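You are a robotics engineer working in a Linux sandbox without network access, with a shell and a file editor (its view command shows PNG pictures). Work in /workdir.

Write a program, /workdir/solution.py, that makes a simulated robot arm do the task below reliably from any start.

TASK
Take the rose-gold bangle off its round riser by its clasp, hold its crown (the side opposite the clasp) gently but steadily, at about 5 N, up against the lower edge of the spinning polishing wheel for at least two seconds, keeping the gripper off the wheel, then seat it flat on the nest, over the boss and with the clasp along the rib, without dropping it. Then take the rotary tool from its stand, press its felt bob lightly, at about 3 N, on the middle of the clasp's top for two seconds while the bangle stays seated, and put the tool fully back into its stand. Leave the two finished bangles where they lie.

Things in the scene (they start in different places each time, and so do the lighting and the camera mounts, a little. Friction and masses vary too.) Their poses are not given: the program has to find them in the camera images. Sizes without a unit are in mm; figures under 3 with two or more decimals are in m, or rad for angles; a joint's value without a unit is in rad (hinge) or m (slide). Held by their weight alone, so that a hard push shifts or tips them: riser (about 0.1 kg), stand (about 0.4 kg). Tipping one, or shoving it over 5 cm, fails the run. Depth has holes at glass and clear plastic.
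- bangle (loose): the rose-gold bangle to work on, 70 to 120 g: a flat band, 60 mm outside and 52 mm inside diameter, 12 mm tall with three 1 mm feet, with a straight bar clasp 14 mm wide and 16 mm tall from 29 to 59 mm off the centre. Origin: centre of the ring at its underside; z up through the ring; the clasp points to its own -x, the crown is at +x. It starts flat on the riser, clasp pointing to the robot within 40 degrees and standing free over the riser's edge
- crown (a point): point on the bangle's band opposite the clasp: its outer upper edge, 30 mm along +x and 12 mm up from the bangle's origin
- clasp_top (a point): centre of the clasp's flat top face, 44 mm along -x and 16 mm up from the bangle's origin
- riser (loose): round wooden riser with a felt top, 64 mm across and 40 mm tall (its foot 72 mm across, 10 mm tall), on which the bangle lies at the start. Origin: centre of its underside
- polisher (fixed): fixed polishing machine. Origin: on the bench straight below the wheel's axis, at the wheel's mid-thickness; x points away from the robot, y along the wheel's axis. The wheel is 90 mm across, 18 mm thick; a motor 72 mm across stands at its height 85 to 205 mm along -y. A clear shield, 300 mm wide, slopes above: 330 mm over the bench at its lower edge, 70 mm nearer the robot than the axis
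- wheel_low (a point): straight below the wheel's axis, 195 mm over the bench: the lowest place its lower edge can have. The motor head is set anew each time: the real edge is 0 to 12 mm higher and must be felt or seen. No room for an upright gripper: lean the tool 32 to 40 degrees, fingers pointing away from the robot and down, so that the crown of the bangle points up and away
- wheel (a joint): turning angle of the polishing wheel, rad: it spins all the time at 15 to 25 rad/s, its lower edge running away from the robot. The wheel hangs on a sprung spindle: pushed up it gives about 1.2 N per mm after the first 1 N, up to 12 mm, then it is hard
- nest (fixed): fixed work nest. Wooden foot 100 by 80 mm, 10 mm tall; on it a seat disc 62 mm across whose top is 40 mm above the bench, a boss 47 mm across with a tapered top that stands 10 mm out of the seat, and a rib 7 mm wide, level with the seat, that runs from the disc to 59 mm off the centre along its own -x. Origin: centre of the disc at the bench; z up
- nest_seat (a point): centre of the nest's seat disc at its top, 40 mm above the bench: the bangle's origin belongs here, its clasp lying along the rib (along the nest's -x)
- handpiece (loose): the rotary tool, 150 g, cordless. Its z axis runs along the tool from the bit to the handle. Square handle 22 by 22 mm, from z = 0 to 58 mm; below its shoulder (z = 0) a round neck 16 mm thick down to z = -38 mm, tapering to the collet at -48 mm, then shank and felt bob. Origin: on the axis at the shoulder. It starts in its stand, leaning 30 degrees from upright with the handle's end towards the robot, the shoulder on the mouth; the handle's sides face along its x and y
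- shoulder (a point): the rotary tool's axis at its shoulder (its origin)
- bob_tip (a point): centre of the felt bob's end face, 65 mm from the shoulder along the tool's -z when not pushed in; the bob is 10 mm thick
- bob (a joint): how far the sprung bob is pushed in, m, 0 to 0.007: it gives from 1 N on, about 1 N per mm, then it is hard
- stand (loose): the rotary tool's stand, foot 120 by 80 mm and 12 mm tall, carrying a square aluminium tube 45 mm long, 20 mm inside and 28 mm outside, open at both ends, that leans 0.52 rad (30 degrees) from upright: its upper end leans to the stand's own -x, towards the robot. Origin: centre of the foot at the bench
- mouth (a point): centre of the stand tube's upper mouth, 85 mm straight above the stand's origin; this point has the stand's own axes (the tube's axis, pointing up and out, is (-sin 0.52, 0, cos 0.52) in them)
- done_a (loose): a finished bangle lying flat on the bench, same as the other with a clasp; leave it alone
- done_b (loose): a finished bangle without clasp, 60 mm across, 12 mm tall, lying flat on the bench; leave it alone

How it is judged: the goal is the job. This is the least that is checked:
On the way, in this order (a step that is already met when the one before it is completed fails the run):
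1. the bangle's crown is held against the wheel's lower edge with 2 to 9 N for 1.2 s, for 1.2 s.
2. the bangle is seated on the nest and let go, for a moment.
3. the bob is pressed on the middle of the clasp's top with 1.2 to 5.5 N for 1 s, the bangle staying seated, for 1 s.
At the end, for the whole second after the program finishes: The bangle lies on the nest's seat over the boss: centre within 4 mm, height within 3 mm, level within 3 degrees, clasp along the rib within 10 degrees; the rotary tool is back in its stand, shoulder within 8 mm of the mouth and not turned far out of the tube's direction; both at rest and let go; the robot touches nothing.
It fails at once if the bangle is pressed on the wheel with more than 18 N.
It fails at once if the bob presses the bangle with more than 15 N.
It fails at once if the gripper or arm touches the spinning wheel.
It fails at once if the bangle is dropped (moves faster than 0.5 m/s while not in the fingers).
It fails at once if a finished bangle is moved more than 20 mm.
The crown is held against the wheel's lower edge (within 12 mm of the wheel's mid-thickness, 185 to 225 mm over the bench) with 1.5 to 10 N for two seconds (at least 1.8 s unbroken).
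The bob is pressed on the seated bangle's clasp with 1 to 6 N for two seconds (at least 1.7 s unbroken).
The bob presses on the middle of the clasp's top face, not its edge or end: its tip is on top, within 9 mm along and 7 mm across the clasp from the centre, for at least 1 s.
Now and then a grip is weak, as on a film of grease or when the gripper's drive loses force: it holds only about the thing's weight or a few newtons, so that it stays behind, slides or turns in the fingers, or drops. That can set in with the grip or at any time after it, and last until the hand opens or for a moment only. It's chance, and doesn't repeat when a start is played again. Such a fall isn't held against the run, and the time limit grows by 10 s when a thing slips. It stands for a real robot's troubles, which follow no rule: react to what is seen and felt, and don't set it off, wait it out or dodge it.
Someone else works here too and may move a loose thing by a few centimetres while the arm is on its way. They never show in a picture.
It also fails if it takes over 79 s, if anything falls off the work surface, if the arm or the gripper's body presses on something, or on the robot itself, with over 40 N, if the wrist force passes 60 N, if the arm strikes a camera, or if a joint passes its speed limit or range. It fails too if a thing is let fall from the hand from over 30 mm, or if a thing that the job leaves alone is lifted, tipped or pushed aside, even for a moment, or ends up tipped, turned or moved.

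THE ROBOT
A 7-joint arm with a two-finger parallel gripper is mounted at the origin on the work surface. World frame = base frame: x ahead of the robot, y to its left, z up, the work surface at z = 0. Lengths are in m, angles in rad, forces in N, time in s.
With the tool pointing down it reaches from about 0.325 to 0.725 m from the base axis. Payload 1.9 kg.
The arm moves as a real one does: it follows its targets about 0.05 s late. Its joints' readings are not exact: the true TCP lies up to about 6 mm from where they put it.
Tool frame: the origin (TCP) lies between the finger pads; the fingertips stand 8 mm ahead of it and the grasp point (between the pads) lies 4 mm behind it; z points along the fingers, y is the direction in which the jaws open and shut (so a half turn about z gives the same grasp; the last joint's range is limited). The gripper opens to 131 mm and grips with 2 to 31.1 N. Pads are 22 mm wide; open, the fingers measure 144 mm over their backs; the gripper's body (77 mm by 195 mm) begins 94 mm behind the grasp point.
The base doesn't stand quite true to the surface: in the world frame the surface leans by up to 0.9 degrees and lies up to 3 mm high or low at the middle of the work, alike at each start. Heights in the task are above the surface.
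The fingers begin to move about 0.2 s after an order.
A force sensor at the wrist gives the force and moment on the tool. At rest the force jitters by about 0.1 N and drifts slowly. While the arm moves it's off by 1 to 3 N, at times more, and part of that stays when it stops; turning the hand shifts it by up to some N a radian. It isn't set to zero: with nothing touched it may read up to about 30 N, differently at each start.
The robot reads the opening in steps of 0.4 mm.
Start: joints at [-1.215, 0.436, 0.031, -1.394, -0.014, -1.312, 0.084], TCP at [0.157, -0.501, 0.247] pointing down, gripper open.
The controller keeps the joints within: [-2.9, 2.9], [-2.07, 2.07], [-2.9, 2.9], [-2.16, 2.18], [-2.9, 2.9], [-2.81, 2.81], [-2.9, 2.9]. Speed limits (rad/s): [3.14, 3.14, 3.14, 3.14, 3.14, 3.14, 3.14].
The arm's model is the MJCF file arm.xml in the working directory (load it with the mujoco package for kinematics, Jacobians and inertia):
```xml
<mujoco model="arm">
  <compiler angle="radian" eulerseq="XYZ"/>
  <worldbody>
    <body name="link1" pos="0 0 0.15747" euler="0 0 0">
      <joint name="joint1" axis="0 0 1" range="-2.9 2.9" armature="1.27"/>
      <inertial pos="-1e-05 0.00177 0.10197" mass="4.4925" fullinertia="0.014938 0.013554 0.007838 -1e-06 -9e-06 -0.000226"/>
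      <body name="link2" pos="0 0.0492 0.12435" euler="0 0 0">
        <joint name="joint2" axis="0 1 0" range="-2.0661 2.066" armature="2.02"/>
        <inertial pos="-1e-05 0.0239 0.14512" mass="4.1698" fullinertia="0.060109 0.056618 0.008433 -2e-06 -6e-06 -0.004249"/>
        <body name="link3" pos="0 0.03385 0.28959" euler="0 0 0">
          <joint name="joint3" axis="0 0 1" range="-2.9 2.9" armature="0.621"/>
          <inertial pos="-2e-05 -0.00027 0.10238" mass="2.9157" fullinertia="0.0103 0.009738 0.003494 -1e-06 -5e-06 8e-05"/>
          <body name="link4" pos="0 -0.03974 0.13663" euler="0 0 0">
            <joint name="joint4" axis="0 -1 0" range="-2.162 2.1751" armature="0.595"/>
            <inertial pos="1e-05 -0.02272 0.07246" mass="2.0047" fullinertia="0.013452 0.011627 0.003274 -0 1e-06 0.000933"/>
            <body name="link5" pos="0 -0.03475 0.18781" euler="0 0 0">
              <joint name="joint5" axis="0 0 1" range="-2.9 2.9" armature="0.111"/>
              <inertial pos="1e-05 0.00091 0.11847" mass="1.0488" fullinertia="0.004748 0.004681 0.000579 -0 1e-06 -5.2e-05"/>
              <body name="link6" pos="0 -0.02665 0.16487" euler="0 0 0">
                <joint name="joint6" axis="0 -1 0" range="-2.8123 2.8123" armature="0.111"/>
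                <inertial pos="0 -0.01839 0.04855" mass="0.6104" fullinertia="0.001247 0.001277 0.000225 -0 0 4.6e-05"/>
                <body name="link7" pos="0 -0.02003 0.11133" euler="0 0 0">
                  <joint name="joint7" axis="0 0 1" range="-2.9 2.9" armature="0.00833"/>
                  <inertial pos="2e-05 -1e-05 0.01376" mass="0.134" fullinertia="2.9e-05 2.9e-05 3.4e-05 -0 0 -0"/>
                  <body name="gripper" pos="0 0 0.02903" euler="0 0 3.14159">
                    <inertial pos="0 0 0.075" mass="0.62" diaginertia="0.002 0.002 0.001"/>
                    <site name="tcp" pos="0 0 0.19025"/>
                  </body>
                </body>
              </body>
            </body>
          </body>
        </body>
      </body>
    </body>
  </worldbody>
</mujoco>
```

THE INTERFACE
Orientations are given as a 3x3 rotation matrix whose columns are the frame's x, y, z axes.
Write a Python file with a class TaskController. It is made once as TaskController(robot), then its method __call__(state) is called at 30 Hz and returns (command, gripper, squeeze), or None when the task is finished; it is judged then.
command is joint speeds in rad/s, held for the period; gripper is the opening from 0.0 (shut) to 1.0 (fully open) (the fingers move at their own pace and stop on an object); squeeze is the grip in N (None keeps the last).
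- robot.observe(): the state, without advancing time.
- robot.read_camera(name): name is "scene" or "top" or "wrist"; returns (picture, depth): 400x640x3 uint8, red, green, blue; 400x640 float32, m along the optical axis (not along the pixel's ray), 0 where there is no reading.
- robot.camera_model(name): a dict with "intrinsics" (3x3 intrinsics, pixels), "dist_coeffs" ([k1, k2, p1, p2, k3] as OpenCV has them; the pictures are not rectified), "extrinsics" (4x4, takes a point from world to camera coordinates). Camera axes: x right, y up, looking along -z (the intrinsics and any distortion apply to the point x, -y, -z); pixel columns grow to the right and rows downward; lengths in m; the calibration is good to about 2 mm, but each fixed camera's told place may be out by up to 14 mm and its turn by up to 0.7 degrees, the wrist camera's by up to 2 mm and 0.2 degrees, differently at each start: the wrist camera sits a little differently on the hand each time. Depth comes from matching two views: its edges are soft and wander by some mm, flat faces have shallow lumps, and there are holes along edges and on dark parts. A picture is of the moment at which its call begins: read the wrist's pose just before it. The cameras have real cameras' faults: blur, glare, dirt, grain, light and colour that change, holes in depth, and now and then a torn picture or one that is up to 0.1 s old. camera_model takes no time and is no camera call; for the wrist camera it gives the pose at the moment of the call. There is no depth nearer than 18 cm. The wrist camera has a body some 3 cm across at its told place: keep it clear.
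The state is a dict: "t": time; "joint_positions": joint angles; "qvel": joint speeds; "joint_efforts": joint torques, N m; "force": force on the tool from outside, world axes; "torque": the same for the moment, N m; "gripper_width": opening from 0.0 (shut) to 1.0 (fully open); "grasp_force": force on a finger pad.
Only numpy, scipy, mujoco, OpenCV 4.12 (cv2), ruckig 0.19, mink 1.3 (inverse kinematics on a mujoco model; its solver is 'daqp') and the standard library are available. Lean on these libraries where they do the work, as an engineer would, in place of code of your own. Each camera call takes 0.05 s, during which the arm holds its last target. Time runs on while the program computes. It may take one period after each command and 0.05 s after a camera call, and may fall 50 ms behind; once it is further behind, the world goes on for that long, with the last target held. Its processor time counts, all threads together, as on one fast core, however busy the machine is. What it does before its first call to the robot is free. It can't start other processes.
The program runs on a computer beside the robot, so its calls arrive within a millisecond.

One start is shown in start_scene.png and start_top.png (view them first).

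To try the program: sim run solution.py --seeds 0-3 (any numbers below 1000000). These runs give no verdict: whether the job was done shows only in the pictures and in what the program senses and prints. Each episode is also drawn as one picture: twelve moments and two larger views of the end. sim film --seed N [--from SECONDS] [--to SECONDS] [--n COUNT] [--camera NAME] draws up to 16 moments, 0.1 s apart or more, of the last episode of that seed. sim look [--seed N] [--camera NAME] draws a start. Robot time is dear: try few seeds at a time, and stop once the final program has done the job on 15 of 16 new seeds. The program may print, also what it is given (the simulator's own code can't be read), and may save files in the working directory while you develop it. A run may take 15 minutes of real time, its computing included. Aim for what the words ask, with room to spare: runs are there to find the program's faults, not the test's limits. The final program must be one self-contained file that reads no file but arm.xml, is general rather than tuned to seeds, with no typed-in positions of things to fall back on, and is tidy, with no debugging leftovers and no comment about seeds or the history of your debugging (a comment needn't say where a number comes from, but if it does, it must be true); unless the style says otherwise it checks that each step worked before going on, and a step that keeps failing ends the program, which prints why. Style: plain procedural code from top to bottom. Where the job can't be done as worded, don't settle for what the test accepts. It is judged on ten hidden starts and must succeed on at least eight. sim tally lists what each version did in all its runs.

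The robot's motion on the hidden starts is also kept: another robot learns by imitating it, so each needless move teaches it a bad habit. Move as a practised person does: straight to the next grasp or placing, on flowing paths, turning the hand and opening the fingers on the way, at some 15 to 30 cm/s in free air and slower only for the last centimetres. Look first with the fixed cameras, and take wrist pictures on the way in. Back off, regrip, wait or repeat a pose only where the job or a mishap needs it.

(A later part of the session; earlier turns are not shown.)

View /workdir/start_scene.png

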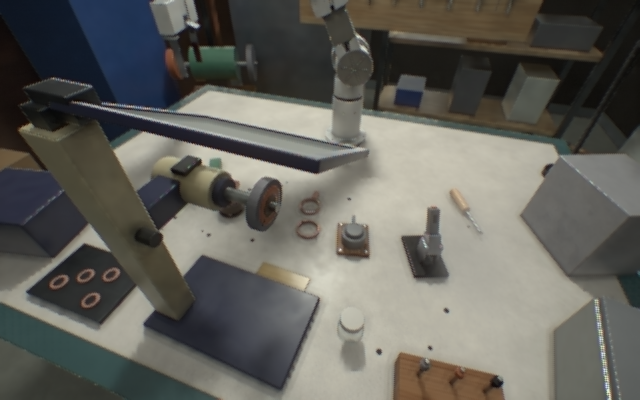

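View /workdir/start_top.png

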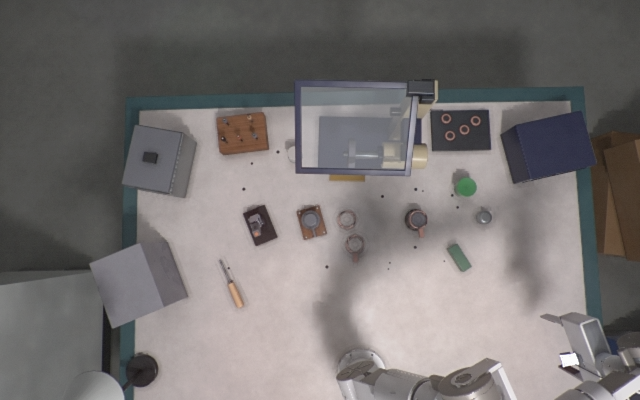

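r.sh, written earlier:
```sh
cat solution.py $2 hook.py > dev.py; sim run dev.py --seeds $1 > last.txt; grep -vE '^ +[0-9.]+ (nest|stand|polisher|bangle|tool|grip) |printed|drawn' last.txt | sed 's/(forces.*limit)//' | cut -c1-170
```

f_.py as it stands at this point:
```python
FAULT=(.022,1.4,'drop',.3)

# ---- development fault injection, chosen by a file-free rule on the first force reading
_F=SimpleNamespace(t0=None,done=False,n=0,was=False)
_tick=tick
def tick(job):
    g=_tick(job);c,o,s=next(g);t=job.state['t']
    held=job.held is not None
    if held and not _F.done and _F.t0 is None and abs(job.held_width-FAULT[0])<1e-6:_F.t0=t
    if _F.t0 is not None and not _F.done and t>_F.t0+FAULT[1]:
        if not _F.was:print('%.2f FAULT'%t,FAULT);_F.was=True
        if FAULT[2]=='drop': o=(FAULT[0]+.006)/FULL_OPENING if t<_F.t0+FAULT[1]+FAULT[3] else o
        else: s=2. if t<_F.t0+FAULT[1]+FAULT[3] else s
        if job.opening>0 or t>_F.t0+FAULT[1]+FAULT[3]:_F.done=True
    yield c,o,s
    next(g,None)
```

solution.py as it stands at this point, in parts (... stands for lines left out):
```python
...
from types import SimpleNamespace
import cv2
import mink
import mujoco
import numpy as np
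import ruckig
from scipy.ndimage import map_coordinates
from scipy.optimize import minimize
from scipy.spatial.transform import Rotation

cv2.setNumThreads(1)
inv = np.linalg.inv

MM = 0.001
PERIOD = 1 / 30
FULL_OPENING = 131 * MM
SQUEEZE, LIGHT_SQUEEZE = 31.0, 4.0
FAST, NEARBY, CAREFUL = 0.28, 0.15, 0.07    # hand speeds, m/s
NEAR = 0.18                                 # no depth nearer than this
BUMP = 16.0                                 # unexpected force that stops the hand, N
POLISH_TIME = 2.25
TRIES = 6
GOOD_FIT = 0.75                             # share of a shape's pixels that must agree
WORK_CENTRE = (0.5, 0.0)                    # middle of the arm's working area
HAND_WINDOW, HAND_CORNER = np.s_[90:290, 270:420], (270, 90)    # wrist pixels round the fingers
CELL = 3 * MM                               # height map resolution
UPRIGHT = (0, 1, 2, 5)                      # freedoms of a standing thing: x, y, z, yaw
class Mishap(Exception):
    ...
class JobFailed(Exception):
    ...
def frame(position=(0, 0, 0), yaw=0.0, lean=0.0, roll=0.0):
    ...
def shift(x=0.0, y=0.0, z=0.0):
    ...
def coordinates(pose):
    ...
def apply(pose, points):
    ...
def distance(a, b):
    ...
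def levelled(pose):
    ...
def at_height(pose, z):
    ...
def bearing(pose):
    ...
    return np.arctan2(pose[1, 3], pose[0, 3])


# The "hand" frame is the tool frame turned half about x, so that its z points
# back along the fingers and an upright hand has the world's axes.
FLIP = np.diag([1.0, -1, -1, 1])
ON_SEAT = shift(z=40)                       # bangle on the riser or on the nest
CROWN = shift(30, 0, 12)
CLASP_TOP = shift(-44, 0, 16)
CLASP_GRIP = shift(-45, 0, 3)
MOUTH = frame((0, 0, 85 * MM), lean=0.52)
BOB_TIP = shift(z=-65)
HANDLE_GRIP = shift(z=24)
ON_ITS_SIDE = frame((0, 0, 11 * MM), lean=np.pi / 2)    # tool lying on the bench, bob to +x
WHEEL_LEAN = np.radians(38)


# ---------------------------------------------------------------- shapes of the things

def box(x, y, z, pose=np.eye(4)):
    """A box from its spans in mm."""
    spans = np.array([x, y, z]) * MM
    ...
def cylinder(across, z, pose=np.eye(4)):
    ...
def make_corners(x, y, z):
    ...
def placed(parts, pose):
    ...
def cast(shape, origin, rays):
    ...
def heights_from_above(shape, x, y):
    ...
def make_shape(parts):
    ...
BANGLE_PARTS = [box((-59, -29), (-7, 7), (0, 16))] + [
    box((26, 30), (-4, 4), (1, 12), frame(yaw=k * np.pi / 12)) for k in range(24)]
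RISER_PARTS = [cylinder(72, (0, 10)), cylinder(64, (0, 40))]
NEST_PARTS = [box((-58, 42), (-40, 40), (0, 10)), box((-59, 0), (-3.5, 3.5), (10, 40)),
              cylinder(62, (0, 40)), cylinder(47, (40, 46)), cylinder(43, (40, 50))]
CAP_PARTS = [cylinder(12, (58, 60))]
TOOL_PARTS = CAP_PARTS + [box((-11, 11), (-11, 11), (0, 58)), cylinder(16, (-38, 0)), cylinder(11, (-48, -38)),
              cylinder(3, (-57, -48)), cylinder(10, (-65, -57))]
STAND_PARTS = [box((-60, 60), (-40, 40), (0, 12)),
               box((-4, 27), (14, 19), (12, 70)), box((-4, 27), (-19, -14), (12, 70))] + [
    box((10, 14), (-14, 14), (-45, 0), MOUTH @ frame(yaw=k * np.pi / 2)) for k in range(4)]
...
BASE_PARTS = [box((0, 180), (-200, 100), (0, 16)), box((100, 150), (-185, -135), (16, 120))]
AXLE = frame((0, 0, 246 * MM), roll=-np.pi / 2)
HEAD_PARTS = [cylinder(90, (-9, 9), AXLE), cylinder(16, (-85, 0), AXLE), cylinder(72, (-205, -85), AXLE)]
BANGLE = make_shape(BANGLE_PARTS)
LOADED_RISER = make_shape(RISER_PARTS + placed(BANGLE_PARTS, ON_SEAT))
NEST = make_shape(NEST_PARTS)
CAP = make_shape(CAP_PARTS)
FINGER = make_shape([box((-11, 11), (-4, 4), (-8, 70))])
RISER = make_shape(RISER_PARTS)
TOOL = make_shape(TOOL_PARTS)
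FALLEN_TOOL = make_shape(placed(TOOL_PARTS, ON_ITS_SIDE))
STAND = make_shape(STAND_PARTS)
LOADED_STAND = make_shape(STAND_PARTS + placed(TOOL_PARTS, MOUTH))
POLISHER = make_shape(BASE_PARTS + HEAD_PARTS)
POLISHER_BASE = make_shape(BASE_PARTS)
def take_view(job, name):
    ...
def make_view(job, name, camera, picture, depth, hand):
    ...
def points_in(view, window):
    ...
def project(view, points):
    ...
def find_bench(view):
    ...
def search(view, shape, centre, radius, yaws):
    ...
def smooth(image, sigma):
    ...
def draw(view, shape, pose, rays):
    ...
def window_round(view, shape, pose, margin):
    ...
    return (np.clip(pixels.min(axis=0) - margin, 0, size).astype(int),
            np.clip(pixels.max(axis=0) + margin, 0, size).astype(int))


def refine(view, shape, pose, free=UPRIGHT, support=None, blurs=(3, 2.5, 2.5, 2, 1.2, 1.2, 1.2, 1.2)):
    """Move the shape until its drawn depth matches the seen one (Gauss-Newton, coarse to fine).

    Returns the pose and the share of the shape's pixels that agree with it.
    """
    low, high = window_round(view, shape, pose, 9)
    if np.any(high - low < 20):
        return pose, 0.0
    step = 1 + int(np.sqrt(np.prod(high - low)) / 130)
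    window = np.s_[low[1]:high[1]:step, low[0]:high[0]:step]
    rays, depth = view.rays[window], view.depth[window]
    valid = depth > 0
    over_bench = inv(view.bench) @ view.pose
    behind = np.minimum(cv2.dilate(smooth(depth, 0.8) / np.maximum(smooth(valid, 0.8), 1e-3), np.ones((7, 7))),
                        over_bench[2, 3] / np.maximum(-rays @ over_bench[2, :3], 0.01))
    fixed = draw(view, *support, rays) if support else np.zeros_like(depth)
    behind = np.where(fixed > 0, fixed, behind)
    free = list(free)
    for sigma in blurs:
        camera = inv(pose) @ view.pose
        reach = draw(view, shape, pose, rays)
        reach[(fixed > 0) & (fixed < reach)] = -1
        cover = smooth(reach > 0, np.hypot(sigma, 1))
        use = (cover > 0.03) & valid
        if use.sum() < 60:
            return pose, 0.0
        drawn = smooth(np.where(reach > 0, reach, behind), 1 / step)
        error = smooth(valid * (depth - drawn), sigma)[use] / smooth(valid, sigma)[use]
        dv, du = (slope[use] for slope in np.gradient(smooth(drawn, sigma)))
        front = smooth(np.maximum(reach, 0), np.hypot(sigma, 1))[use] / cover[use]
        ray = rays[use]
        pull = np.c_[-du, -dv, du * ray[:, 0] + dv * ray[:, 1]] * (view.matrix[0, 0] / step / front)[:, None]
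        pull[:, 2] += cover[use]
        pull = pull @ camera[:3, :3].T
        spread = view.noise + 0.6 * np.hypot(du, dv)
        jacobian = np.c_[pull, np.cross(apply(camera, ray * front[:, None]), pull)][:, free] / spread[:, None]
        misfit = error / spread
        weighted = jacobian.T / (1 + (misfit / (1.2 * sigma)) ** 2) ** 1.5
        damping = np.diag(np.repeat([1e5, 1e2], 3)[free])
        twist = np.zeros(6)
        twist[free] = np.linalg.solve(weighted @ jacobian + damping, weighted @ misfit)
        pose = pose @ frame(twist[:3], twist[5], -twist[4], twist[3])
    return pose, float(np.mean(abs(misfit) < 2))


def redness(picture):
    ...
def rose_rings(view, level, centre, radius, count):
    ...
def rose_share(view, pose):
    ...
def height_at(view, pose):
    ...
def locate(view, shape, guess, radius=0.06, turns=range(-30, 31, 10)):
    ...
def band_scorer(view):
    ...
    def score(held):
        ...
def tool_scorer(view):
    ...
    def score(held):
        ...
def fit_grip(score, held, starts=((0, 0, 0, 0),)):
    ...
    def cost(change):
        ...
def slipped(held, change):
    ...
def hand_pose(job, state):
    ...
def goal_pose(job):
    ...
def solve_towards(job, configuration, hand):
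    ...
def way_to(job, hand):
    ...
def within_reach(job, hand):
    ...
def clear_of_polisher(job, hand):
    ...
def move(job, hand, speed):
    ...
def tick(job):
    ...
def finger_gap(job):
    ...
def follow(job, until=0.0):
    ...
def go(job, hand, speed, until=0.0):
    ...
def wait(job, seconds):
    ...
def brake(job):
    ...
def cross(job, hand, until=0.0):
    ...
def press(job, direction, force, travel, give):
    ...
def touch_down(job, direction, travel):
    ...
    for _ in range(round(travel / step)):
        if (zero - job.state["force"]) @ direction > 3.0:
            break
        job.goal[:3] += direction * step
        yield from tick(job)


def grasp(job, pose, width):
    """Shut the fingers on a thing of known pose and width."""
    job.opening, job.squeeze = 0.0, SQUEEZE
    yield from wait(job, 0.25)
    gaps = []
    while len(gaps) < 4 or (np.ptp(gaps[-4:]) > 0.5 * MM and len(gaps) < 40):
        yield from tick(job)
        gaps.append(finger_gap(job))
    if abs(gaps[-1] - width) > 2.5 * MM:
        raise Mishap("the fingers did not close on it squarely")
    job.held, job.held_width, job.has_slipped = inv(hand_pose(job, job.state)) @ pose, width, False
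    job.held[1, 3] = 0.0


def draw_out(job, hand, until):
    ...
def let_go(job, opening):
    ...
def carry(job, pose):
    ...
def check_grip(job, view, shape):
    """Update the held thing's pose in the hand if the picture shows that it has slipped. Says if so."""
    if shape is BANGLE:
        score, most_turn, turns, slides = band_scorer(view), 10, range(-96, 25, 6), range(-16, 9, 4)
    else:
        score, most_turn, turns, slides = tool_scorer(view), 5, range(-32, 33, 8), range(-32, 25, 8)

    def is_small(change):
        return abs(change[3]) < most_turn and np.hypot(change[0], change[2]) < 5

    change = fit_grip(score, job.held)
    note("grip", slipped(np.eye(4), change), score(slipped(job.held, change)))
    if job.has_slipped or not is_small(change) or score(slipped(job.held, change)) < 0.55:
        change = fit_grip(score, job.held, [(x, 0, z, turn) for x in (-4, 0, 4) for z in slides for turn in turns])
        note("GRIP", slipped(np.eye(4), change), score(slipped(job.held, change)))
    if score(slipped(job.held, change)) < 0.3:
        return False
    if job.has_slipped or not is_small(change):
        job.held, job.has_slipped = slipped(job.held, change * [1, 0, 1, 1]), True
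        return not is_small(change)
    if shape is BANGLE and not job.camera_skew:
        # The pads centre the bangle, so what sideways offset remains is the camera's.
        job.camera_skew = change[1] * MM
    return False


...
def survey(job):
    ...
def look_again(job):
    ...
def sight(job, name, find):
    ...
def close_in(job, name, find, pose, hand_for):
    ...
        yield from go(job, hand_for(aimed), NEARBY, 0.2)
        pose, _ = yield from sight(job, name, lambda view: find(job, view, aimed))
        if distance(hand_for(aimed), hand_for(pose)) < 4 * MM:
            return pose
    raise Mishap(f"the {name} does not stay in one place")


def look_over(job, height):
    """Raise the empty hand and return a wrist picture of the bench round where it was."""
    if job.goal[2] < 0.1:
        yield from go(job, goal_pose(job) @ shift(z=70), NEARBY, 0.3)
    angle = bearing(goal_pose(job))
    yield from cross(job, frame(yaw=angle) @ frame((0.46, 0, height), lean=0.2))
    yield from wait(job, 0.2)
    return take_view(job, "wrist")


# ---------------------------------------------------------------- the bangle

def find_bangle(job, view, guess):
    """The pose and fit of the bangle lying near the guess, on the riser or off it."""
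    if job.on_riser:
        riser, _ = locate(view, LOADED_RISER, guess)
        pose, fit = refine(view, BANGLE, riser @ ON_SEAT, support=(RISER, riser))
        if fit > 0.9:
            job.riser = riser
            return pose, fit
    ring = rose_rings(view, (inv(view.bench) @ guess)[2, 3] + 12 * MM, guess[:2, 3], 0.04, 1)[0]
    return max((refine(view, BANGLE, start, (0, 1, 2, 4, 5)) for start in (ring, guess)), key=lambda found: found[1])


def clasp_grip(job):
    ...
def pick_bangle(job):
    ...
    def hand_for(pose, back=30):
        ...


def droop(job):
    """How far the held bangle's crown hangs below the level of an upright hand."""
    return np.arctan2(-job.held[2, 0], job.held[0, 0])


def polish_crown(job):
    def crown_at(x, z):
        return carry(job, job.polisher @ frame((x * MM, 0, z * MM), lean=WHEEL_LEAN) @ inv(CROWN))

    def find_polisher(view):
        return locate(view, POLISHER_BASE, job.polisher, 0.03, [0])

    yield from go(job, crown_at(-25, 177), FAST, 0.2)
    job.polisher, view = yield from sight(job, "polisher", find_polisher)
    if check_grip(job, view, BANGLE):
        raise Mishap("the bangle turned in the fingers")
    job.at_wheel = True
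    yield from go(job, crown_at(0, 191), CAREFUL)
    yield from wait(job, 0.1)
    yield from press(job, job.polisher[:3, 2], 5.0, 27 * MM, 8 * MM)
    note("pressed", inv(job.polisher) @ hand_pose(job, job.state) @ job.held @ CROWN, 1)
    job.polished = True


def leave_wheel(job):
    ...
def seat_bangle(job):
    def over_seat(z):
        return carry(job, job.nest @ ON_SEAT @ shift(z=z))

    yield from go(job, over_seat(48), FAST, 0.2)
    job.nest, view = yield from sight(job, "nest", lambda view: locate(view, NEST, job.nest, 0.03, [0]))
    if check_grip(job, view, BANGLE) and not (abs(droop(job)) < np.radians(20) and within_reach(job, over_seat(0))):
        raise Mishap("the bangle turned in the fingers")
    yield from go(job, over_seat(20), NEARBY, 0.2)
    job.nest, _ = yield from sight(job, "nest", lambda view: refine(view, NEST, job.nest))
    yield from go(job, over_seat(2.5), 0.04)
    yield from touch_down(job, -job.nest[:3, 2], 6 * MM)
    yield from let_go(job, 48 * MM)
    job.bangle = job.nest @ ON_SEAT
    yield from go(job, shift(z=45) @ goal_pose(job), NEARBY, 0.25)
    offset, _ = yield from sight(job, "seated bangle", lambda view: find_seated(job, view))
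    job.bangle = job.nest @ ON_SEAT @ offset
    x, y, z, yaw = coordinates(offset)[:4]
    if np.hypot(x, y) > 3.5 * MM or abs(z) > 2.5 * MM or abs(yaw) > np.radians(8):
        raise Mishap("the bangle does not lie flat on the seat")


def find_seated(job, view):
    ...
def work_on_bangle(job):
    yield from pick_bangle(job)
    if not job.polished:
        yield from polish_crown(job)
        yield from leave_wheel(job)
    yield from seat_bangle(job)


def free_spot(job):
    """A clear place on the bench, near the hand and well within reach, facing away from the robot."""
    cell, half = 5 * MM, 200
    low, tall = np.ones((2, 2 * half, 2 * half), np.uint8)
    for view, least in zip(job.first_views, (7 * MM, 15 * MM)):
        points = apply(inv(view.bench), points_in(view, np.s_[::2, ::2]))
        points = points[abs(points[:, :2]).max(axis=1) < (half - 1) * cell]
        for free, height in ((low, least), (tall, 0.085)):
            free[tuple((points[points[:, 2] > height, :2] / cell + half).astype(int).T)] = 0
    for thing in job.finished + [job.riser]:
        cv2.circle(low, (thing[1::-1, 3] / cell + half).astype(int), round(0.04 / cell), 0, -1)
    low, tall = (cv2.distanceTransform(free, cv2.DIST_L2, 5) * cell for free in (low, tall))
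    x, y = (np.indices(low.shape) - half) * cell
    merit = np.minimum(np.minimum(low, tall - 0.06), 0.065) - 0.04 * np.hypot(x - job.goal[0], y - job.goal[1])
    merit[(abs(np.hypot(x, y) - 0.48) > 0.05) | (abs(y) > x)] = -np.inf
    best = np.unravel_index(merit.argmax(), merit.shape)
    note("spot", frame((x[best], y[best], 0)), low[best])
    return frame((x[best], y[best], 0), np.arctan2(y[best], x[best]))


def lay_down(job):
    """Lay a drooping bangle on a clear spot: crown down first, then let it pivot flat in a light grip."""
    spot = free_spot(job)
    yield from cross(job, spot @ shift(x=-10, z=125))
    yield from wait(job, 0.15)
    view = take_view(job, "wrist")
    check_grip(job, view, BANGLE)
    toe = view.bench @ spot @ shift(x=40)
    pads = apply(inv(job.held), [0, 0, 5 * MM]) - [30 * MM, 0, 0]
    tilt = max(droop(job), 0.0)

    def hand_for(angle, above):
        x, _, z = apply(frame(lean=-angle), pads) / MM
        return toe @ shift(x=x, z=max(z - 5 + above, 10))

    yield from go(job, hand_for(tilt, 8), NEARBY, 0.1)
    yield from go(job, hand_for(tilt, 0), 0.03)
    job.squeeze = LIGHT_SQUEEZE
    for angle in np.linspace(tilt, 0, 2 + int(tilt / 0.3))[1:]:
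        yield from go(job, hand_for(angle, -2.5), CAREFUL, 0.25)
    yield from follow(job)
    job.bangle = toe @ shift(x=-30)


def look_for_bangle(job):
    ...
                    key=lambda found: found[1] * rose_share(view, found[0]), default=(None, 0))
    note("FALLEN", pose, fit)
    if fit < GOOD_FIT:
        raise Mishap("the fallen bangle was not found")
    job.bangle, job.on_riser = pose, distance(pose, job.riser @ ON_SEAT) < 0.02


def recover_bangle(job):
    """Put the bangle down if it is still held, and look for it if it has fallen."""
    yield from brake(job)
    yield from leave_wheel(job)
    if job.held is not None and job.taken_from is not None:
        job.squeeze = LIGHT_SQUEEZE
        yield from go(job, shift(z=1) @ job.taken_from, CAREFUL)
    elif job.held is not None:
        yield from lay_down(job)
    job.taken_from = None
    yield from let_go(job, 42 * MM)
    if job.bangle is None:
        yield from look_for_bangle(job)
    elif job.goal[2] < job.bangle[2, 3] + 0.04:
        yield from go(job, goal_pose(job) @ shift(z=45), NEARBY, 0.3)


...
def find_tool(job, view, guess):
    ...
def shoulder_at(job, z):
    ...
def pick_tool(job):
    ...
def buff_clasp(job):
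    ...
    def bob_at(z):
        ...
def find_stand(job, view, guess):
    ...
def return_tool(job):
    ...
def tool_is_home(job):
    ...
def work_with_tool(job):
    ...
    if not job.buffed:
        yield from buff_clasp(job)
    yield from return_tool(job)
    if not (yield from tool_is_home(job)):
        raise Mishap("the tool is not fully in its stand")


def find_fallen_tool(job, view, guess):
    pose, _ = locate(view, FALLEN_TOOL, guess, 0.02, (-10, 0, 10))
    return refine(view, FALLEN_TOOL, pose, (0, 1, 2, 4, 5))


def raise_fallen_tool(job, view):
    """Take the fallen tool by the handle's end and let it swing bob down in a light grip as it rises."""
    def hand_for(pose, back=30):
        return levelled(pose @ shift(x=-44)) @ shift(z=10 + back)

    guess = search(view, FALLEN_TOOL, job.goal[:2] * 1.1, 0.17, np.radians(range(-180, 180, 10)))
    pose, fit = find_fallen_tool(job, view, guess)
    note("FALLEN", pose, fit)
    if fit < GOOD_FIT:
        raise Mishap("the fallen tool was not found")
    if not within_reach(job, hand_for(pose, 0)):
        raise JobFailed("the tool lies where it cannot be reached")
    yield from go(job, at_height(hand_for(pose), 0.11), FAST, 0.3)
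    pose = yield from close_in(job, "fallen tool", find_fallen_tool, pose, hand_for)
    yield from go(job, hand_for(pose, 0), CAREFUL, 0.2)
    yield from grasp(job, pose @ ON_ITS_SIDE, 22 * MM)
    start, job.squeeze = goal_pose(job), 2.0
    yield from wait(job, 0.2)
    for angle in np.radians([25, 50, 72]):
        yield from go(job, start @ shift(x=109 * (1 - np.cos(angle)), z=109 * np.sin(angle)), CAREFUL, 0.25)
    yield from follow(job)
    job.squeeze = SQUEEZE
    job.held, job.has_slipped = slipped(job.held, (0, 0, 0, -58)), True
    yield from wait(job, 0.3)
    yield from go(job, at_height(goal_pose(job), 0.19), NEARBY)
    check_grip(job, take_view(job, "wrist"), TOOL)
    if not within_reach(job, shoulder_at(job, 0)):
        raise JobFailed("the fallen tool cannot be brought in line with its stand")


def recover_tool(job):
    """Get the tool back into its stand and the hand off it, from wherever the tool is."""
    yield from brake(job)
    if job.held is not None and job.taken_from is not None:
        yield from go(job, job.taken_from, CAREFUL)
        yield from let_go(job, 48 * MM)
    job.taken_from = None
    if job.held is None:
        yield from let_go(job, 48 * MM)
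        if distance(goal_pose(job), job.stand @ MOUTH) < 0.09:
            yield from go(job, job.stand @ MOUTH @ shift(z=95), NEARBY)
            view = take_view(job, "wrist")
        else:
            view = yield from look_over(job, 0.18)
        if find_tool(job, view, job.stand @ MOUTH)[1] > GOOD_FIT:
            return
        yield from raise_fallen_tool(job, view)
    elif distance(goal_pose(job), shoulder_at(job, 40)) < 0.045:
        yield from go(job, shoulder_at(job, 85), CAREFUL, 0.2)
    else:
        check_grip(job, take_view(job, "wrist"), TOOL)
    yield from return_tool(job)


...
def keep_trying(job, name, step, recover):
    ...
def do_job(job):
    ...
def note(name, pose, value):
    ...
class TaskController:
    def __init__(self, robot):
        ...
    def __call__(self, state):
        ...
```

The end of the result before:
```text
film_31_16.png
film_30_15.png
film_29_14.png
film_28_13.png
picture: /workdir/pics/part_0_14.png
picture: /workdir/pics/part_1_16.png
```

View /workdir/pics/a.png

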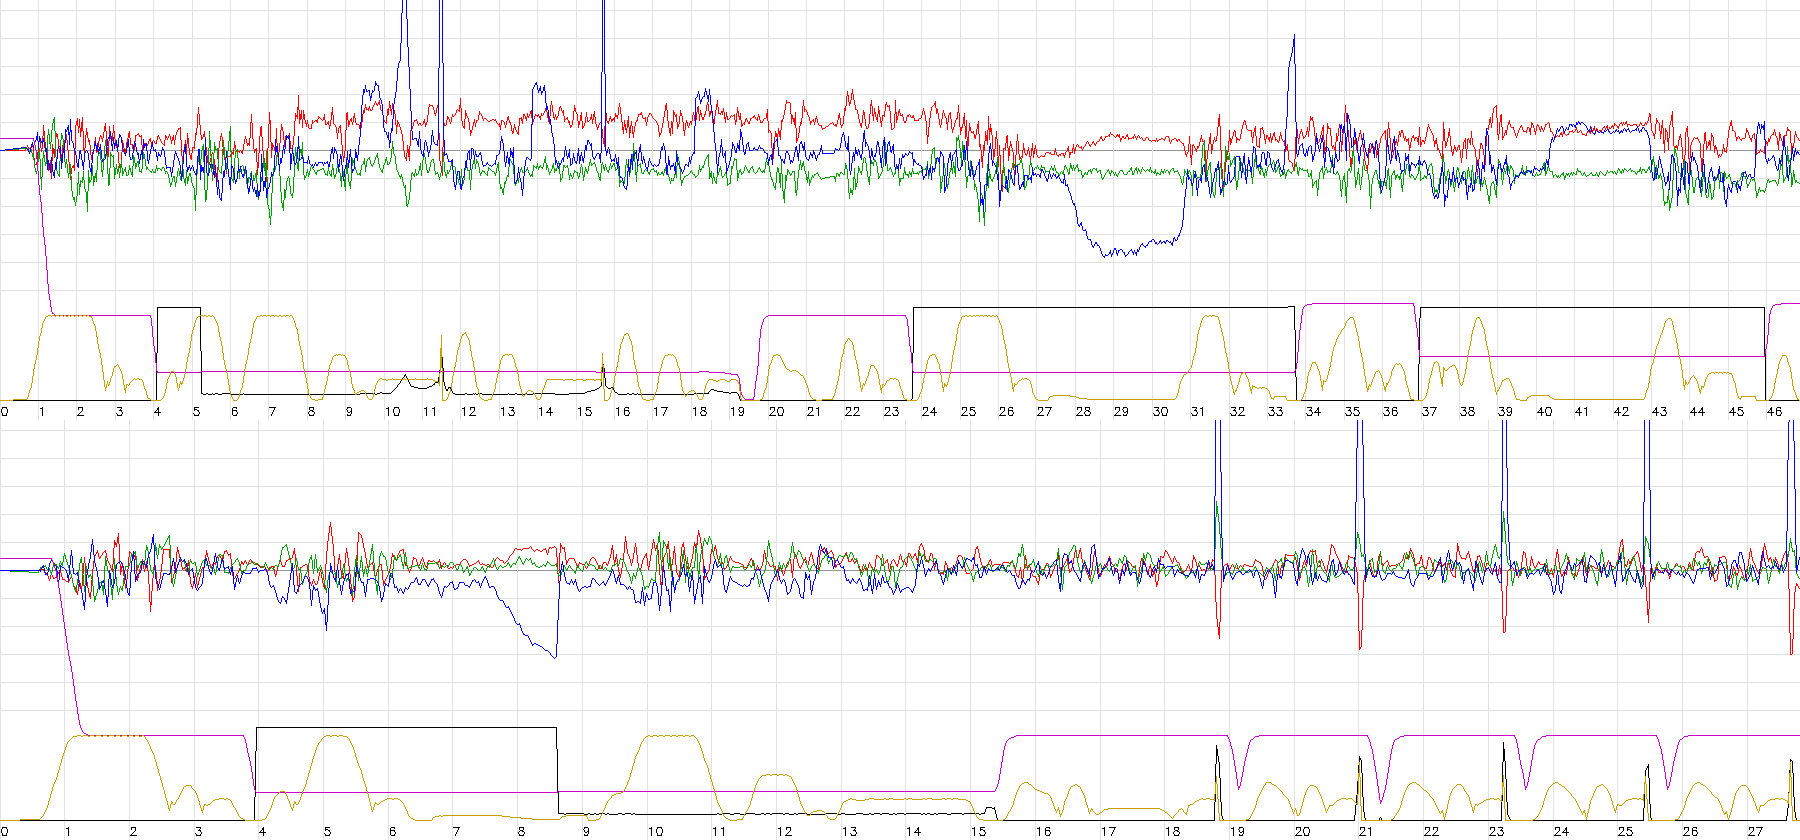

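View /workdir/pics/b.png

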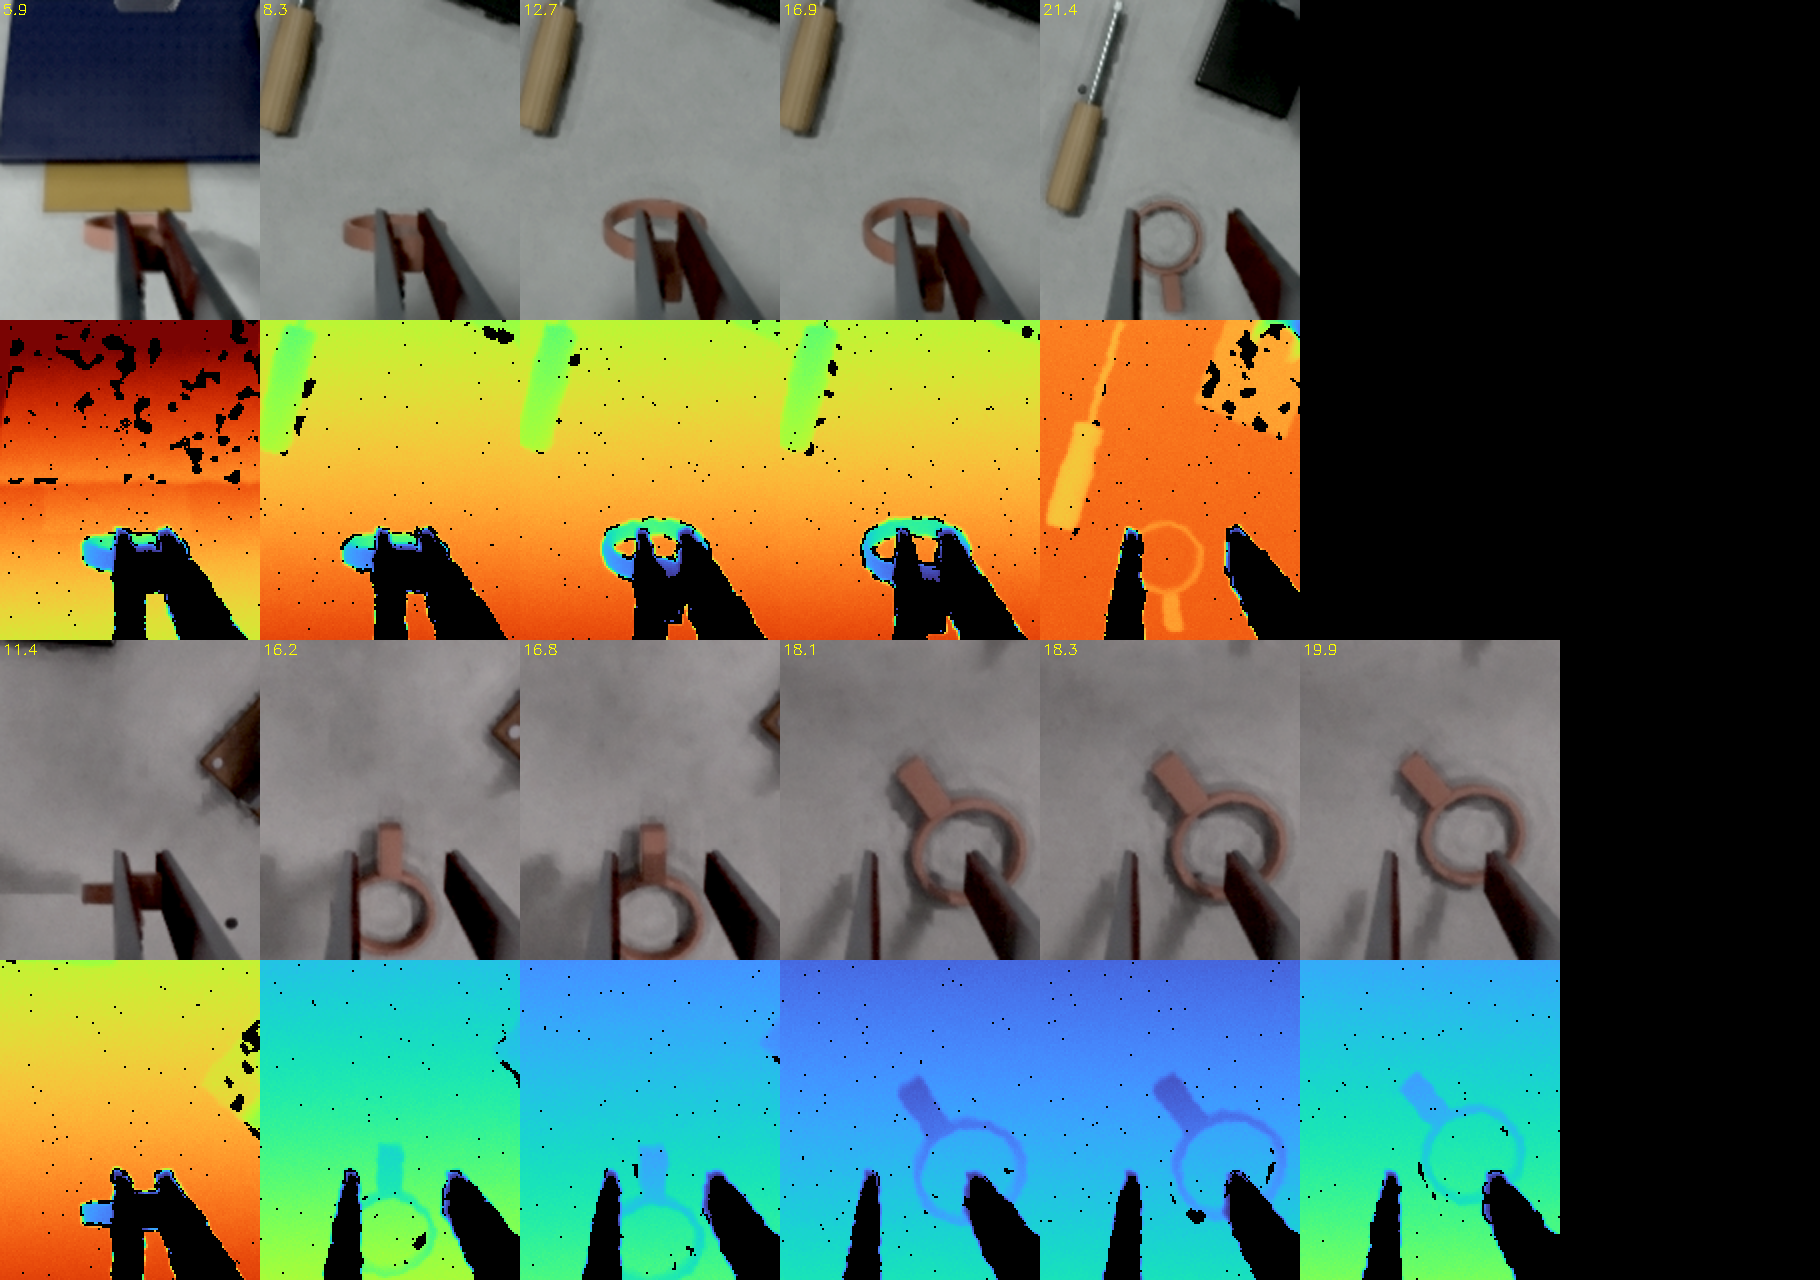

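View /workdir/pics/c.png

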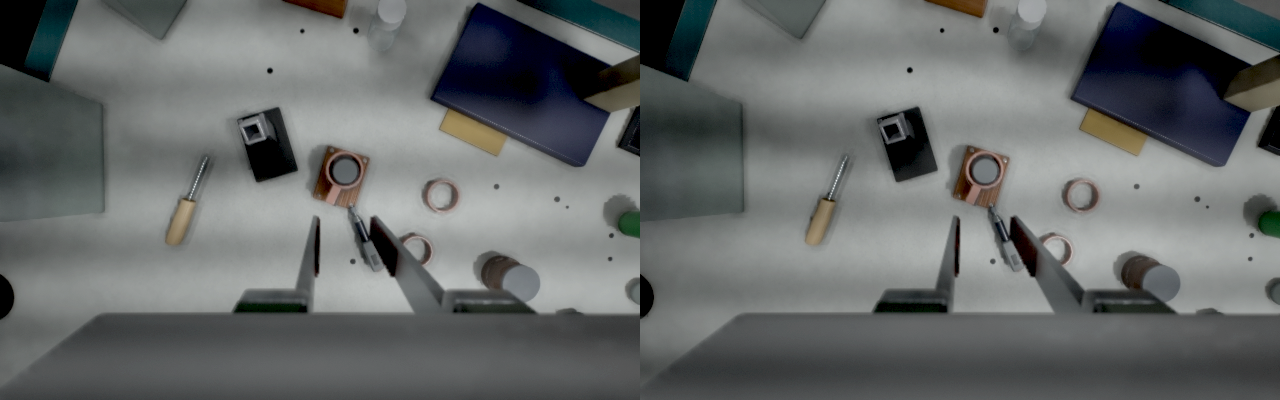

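```bash
cd /workdir; python - <<'E'
s=open('solution.py').read()
def rep(a,b):
    global s
    assert s.count(a)==1,(s.count(a),a)
    s=s.replace(a,b)
def sect(a,b,new):
    global s
    i=s.index(a);j=s.index(b,i);s=s[:i]+new+s[j:]
rep('''    return pose, float(np.mean(abs(misfit) < 2))''','''    if apply(inv(view.bench) @ pose, shape.corners)[:, 2].min() < -7 * MM:
        return pose, 0.0
    return pose, float(np.mean(np.maximum(1 - (misfit / 3.5) ** 2, 0)))''')
rep("Returns the pose and the share of the shape's pixels that agree with it.","`support` is a (shape, pose) that it rests on. Returns the pose and its fit, 0 to 1.")
rep("SQUEEZE, LIGHT_SQUEEZE = 31.0, 4.0","SQUEEZE, LIGHT_SQUEEZE = 31.0, 2.0")
rep("CROWN = shift","UPSIDE_DOWN = shift(z=13) @ FLIP             # bangle turned over about its clasp\nHALF_TURN = frame(yaw=np.pi)\nCROWN = shift")
rep("range(-96, 25, 6), range(-16, 9, 4)","range(-126, 31, 6), range(-16, 9, 4)")
rep('''def grasp(job''','''def follow_yielding(job):
    """Follow the legs, loosening the grip as far as needed for the held thing to pivot in it."""
    zero, felt = job.state["force"], 0.0
    while any(job.legs):
        yield from tick(job)
        felt += 0.6 * (job.state["force"][2] - zero[2] - felt)
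        if felt > 3.0:
            job.squeeze = max(0.5 * job.squeeze, LIGHT_SQUEEZE)


def skimming(lean):
    """The height of a leaning hand whose fingertips just clear the surface."""
    return (2 + 8 * np.cos(lean) + 11 * abs(np.sin(lean))) * MM


def grasp(job''')
sect("def look_over(","# ---------------------------------------------------------------- the bangle",'''def look_over(job, reach, lean):
    """Raise the empty hand and return a wrist picture of the bench round where it was."""
    if job.goal[2] < 0.1:
        yield from go(job, goal_pose(job) @ shift(z=70), NEARBY, 0.3)
    job.opening = FULL_OPENING
    yield from cross(job, frame(yaw=bearing(goal_pose(job))) @ frame((reach, 0, 0.16), lean=lean))
    yield from wait(job, 0.3)
    return take_view(job, "wrist")


def low_grip(job, place, leans):
    """The first of the leans with which the hand has room to grasp at a level place on a surface."""
    for lean in np.radians(leans):
        grip = frame((0, 0, skimming(lean)), lean=lean)
        hand = place @ grip
        if clear_of_polisher(job, hand) and clear_of_polisher(job, hand @ shift(z=70)) and within_reach(job, hand):
            return grip
    raise JobFailed("a fallen thing lies where the hand cannot take it")


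''')
sect("    ring = rose_rings(view, (inv(view.bench) @ guess)","def polish_crown(",'''    level = (inv(view.bench) @ guess @ shift(z=6))[2, 3] + 6 * MM
    return best_bangle(view, rose_rings(view, level, guess[:2, 3], 0.04, 1))


def best_bangle(view, rings):
    """The best pose and fit of a bangle that lies, either way up, at one of the rings."""
    fits = [refine(view, BANGLE, ring @ way_up, (0, 1, 2, 4, 5)) for ring in rings for way_up in (np.eye(4), UPSIDE_DOWN)]
    return max(((pose, fit * min(rose_share(view, pose) / 0.6, 1)) for pose, fit in fits),
               key=lambda found: found[1], default=(None, 0.0))


def under_clasp(bangle):
    """The level frame, x towards the ring, at the lower side of the place where the clasp is held."""
    return levelled(bangle @ shift(-45, 0, 8)) @ shift(z=-8)


def pick_bangle(job):
    guess, job.bangle = job.bangle, None
    grip = shift(z=3) if job.on_riser else low_grip(job, under_clasp(guess), (0, 20, 35, 50, -15))

    def hand_for(pose, back=30):
        return under_clasp(pose) @ grip @ shift(z=back)

    job.opening = 42 * MM
    yield from go(job, hand_for(guess, 70), FAST, 0.25)
    pose, _ = yield from sight(job, "bangle", lambda view: find_bangle(job, view, guess))
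    if abs(way_to(job, hand_for(pose))[3]) > np.radians(45):
        raise Mishap("the bangle lies otherwise than expected")
    job.bangle = yield from close_in(job, "bangle", find_bangle, pose, hand_for)
    yield from go(job, hand_for(job.bangle, 0), CAREFUL, 0.2)
    yield from grasp(job, job.bangle, 14 * MM)
    job.taken_from = goal_pose(job)
    yield from draw_out(job, job.taken_from @ shift(z=30 if job.goal[2] > 0.035 else 68), 0.25)
    if check_grip(job, take_view(job, "wrist"), BANGLE):
        raise Mishap("the bangle turned in the fingers")
    job.bangle, job.taken_from, job.on_riser = None, None, False
    if job.held[2, 2] < 0 or abs(droop(job.held)) > np.radians(15 if job.polished else 6):
        raise Mishap("the bangle is held at a slant or upside down")


def droop(held):
    """How far the held bangle's crown hangs below the level of an upright hand."""
    return (np.arctan2(-held[2, 0], held[0, 0]) + np.pi / 2) % (2 * np.pi) - np.pi / 2


''')
rep("abs(droop(job)) < np.radians(20)","abs(droop(job.held)) < np.radians(20)")
rep("CLASP_GRIP = shift(-45, 0, 3)\n","")
sect("def free_spot(","def recover_bangle(",'''def free_lane(job, turns):
    """The near end of a clear strip of bench, x along it, over which a leaning hand can be drawn back."""
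    cell, half = 5 * MM, 200
    low, tall = np.ones((2, 2 * half, 2 * half), np.uint8)
    for view, least in zip(job.first_views, (7 * MM, 15 * MM)):
        points = apply(inv(view.bench), points_in(view, np.s_[::2, ::2]))
        points = points[(abs(points[:, :2]).max(axis=1) < (half - 1) * cell) & (points[:, 0] > 0.28)]
        for free, height in ((low, least), (tall, 0.058)):
            free[tuple((points[points[:, 2] > height, :2] / cell + half).astype(int).T)] = 0
    for thing in job.finished + [job.riser]:
        cv2.circle(low, (thing[1::-1, 3] / cell + half).astype(int), round(0.036 / cell), 0, -1)
    low, tall = (cv2.distanceTransform(free, cv2.DIST_L2, 5) * cell for free in (low, tall))

    reach, angle, turn = np.meshgrid(np.arange(0.395, 0.56, 0.015), np.arange(-1.0, 1.0, 0.03), np.radians(turns))
    end, along = (reach * np.exp(1j * angle)).ravel(), np.exp(1j * (angle + turn)).ravel()

    def room(distances, offsets):
        points = (end + np.outer(offsets, along)) / cell + half * (1 + 1j)
        return distances[points.real.astype(int), points.imag.astype(int)].min(axis=0)

    clearance = np.minimum(room(low, (0, 0.04, 0.08, 0.12)), room(tall, (-0.1, 0, 0.12)) - 0.06)
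    merit = np.minimum(clearance, 0.06) - 0.03 * abs(end - complex(*job.goal[:2])) - 0.002 * abs(turn.ravel())
    merit[abs(end - 0.33 * np.sin(LAYING_LEAN) * along) < 0.385] = -np.inf     # the wrist would be too near the base
    best = merit.argmax()
    note("lane", frame((end[best].real, end[best].imag, 0), np.angle(along[best])), clearance[best])
    return frame((end[best].real, end[best].imag, 0), np.angle(along[best]))


def lay_down(job):
    """Lay the held bangle right side up on the bench by dragging its hanging crown until it is flat."""
    check_grip(job, take_view(job, "wrist"), BANGLE)
    # A bangle that is upside down is let hang and then laid the other way, with the hand half turned.
    side = HALF_TURN if job.held[1, 1] < 0 else np.eye(4)
    lane = free_lane(job, (-90, -60, 60, 90) if side is HALF_TURN else range(-90, 91, 15))

    def hand_at(x, z, lean):
        return lane @ frame((x, 0, z), lean=lean) @ side

    if side is HALF_TURN:
        yield from cross(job, hand_at(0.06, 0.125, -0.45))
        job.squeeze = LIGHT_SQUEEZE
        yield from wait(job, 0.8)
        job.squeeze, job.has_slipped = SQUEEZE, True
        job.held = slipped(job.held, (0, 0, 0, -80))
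    lean = None
    for _ in range(3):
        wanted = min(droop(side @ job.held), LAYING_LEAN)
        if lean is not None and abs(wanted - lean) < 0.1:
            break
        lean = wanted
        run = 0.02 + 0.1 * np.sin(min(droop(side @ job.held) - lean, np.pi / 2))
        yield from cross(job, hand_at(run, 0.125, lean))
        yield from wait(job, 0.2)
        view = take_view(job, "wrist")
        check_grip(job, view, BANGLE)
    lane = view.bench @ lane
    hanging = -apply(frame(lean=lean) @ side @ job.held, BANGLE.corners)[:, 2].min()
    end = max(skimming(lean), -apply(frame(lean=lean) @ side @ job.held, [-45 * MM, 0, 0])[2] - 2 * MM)
    start = max(hanging, end) + 8 * MM
    run = min(1.7 * (start - end), 0.12)
    yield from go(job, hand_at(run, start, lean), NEARBY, 0.15)
    move(job, hand_at(0.45 * run, start - 0.3 * (start - end), lean), 0.05)
    job.legs[-1] = job.legs[-1]
    yield from follow_yielding(job)
    move(job, hand_at(0, min(end, skimming(lean) + 4 * MM), lean), 0.05)
    yield from follow_yielding(job)
    job.bangle = lane @ shift(x=45)


def look_for_bangle(job):
    """Find the fallen bangle: the best-fitting rose ring that is not one of the finished ones."""
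    view = yield from look_over(job, 0.46, 0.2)
    rings = [ring for level in (12, 28, 52) for ring in rose_rings(view, level * MM, job.goal[:2] * 1.15, 0.25, 4)
             if min(distance(at_height(ring, 0), done) for done in job.finished) > 0.03]
    pose, fit = best_bangle(view, rings)
    if fit < GOOD_FIT:
        raise Mishap("the fallen bangle was not found")
    note("FALLEN", pose, fit)
    job.bangle, job.on_riser = pose, distance(pose, job.riser @ ON_SEAT) < 0.02


''')
rep("    job.legs[-1] = job.legs[-1]\n","")
rep('''    end = max(skimming(lean), -apply(frame(lean=lean) @ side @ job.held, [-45 * MM, 0, 0])[2] - 2 * MM)
''','''    end = skimming(lean)
''')
rep("min(end, skimming(lean) + 4 * MM)","end")
rep('''        job.squeeze = LIGHT_SQUEEZE
        yield from go(job, shift(z=1) @ job.taken_from, CAREFUL)
''','''        move(job, shift(z=1) @ job.taken_from, 0.05)
        yield from follow_yielding(job)
''')
rep("WHEEL_LEAN = np.radians(38)","WHEEL_LEAN = np.radians(38)\nLAYING_LEAN = np.radians(40)")
sect("def find_fallen_tool(","    job.squeeze = SQUEEZE\n    job.held, job.has_slipped = slipped",'''def find_fallen_tool(job, view, guess):
    pose, _ = locate(view, FALLEN_TOOL, guess, 0.02, (-10, 0, 10))
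    return refine(view, FALLEN_TOOL, pose, (0, 1, 2, 4, 5))


def raise_fallen_tool(job, view):
    """Take the fallen tool by the handle's end and let it swing bob down in a light grip as it rises."""
    guesses = [search(view, FALLEN_TOOL, job.goal[:2] * 1.15, 0.17, np.radians(range(first, first + 90, 10)))
               for first in range(-180, 180, 90)]
    pose, fit = max((find_fallen_tool(job, view, guess) for guess in guesses), key=lambda found: found[1])
    note("FALLEN", pose, fit)
    if fit < GOOD_FIT:
        raise Mishap("the fallen tool was not found")
    grip = low_grip(job, levelled(pose @ shift(x=-44)), (0, -12, -24))

    def hand_for(pose, back=35):
        return levelled(pose @ shift(x=-44)) @ grip @ shift(z=back)

    job.opening = 42 * MM
    yield from go(job, hand_for(pose, 100), FAST, 0.3)
    pose = yield from close_in(job, "fallen tool", find_fallen_tool, pose, hand_for)
    yield from go(job, hand_for(pose, 0), CAREFUL, 0.2)
    yield from grasp(job, pose @ ON_ITS_SIDE, 22 * MM)
    job.squeeze = LIGHT_SQUEEZE
    yield from wait(job, 0.2)
    for angle in np.radians([25, 50, 72]):
        arc = shift(x=109 * (1 - np.cos(angle)) - 44, z=109 * np.sin(angle))
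        yield from go(job, levelled(pose) @ arc @ grip, CAREFUL, 0.25)
    yield from follow(job)
''')
rep("look_over(job, 0.18)","look_over(job, 0.41, 0.0)")
open('solution.py','w').write(s)
E
sed -i 's/(nest|stand|polisher|bangle|tool|grip) /(nest|stand|polisher|tool|grip|finished|seated bangle) /' r.sh
cat > f.sh <<'E'
(echo "FAULT=$2"; cat fault.py) > f_.py; sh r.sh $1 f_.py
E
sh f.sh 13 "(.014,1.0,'weak',99)"; sh f.sh 14 "(.014,4.5,'weak',99)"; sh f.sh 16 "(.022,1.4,'drop',.3)"
```

```text
seed 13: ran (44.13 s, 0.6 s of it while the program computed)
  peaks : {'wrist_N': 7.19, 'joint_speed': 0.53}
     0.00 bangle    [ 510.0 -173.0   40.0 |  -4.0  -0.0   0.0] 0.0
     2.67 bangle    [ 499.4 -176.8   41.0 |  -1.5  -0.5  -0.3] 0.956
     3.19 bangle    [ 499.4 -176.6   40.7 |  -1.1  -0.5  -0.3] 0.941
    5.22 FAULT (0.014, 1.0, 'weak', 99)
    5.26 SAG True 2.0
     5.92 GRIP      [  -6.7    0.4    8.4 | 180.0 -81.2 180.0] 0.5098
    5.9 s, work on the bangle: the bangle turned in the fingers
     6.17 GRIP      [   0.1    0.5   -0.2 |   0.0   0.6   0.0] 0.554
     6.17 lane      [ 278.0 -280.6    0.0 | -120.3  -0.0   0.0] 0.0669
     8.96 GRIP      [   1.2   -1.5    2.1 |   0.0  -1.4   0.0] 0.4229
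    12.21 SAG False 2.0
    13.91 bangle    [ 258.1 -318.5    3.8 | -120.2  -0.3  -0.5] 0.985
    14.43 bangle    [ 258.4 -318.7    4.0 | -119.8   0.4  -0.4] 0.9792
    22.57 pressed   [   0.1   -0.6  202.1 |   0.1  38.0  -0.1] 1.0
    29.19 SAG True 19.6
    29.2 s, work with the tool: the grip lost its force
    29.29 SAG False 31.0
    38.66 pressed   [   0.5   -1.2   -2.4 |  23.7   0.8   0.0] 1.0
    42.73 end       [  -2.3   -0.4   -0.2 |  -0.0  -0.0   0.0] 1.0
    data/r1744.pkl
1 run
seed 14: ran (43.93 s, 0.48 s of it while the program computed)
  peaks : {'wrist_N': 6.65, 'joint_speed': 0.77}
     0.00 bangle    [ 466.5 -153.5   40.0 |   8.0  -0.0   0.0] 0.0
     2.47 bangle    [ 469.1 -163.2   39.9 |   4.7  -0.6  -0.1] 0.9808
     2.98 bangle    [ 469.0 -163.2   39.7 |   5.9  -0.6  -0.1] 0.9771
    8.53 FAULT (0.014, 4.5, 'weak', 99)
    8.57 SAG True 2.0
    9.0 s, work on the bangle: the contact force would not stay at 5 N
     9.40 GRIP      [  -4.9    0.8    7.4 | 180.0 -56.2 180.0] 0.5642
     9.40 lane      [ 340.8  199.7    0.0 | 105.4  -0.0   0.0] 0.0639
    11.82 GRIP      [  -2.3    0.6    1.8 |   0.0   8.7   0.0] 0.4374
    12.97 SAG False 2.0
    17.17 bangle    [ 328.8  238.5   -2.1 | 105.5  -0.7   0.8] 0.9839
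    17.68 bangle    [ 328.8  238.4   -2.0 | 105.4  -0.4   0.9] 0.9887
    26.00 pressed   [   0.0   -0.6  209.1 |   0.1  38.0  -0.1] 1.0
    38.43 pressed   [   0.6   -1.1   -1.7 |  36.5   0.7  -0.2] 1.0
    42.50 end       [  -1.7   -0.3    0.2 |  -0.0  -0.0  -0.0] 1.0
    data/r4483.pkl
1 run
seed 16: ran (47.27 s, 1.45 s of it while the program computed)
  peaks : {'wrist_N': 7.33, 'joint_speed': 0.44}
     0.00 bangle    [ 424.5 -168.5   40.0 | -24.0  -0.0   0.0] 0.0
     2.58 bangle    [ 432.4 -155.3   41.2 | -28.1  -0.5  -0.5] 0.9642
     3.10 bangle    [ 432.6 -156.0   41.0 | -28.4  -0.5  -0.5] 0.9818
    10.52 pressed   [   0.1   -0.6  209.1 |   0.1  38.0  -0.1] 1.0
    18.42 FAULT (0.022, 1.4, 'drop', 0.3)
    18.65 SAG True 0.0
    18.72 GRIP      [  -3.2   -1.8  -39.5 |   0.0   0.5   0.0] 0.7416
    18.7 s, work with the tool: the tool slid in the fingers
    19.06 GRIP      [ -17.3   14.5   12.2 |   0.0 -21.9   0.0] 0.0584
    19.2 s, work with the tool: it slipped out of the fingers
    19.23 SAG False 0.0
    20.97 FALLEN    [ 446.3   42.6   -1.0 | -77.1   0.6  -0.8] 0.9832
    23.68 fallen tool [ 446.4   43.1   -0.7 | -77.0   0.4  -0.8] 0.9775
    27.12 SAG True 2.0
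    27.16 SAG False 31.0
    27.32 SAG True 20.1
    27.39 SAG False 31.0
    28.32 GRIP      [  -0.9   -0.2   -6.0 |   0.0  -7.3   0.0] 1.0881
    30.83 GRIP      [  -0.4   -0.1    0.2 |   0.0  -0.0   0.0] 1.0026
    41.83 pressed   [   0.4   -1.2   -2.6 |  35.7   0.9  -0.3] 1.0
    45.83 end       [  -1.8   -0.5   -0.1 |  -0.0  -0.0  -0.0] 1.0
    data/r3979.pkl
1 run
```

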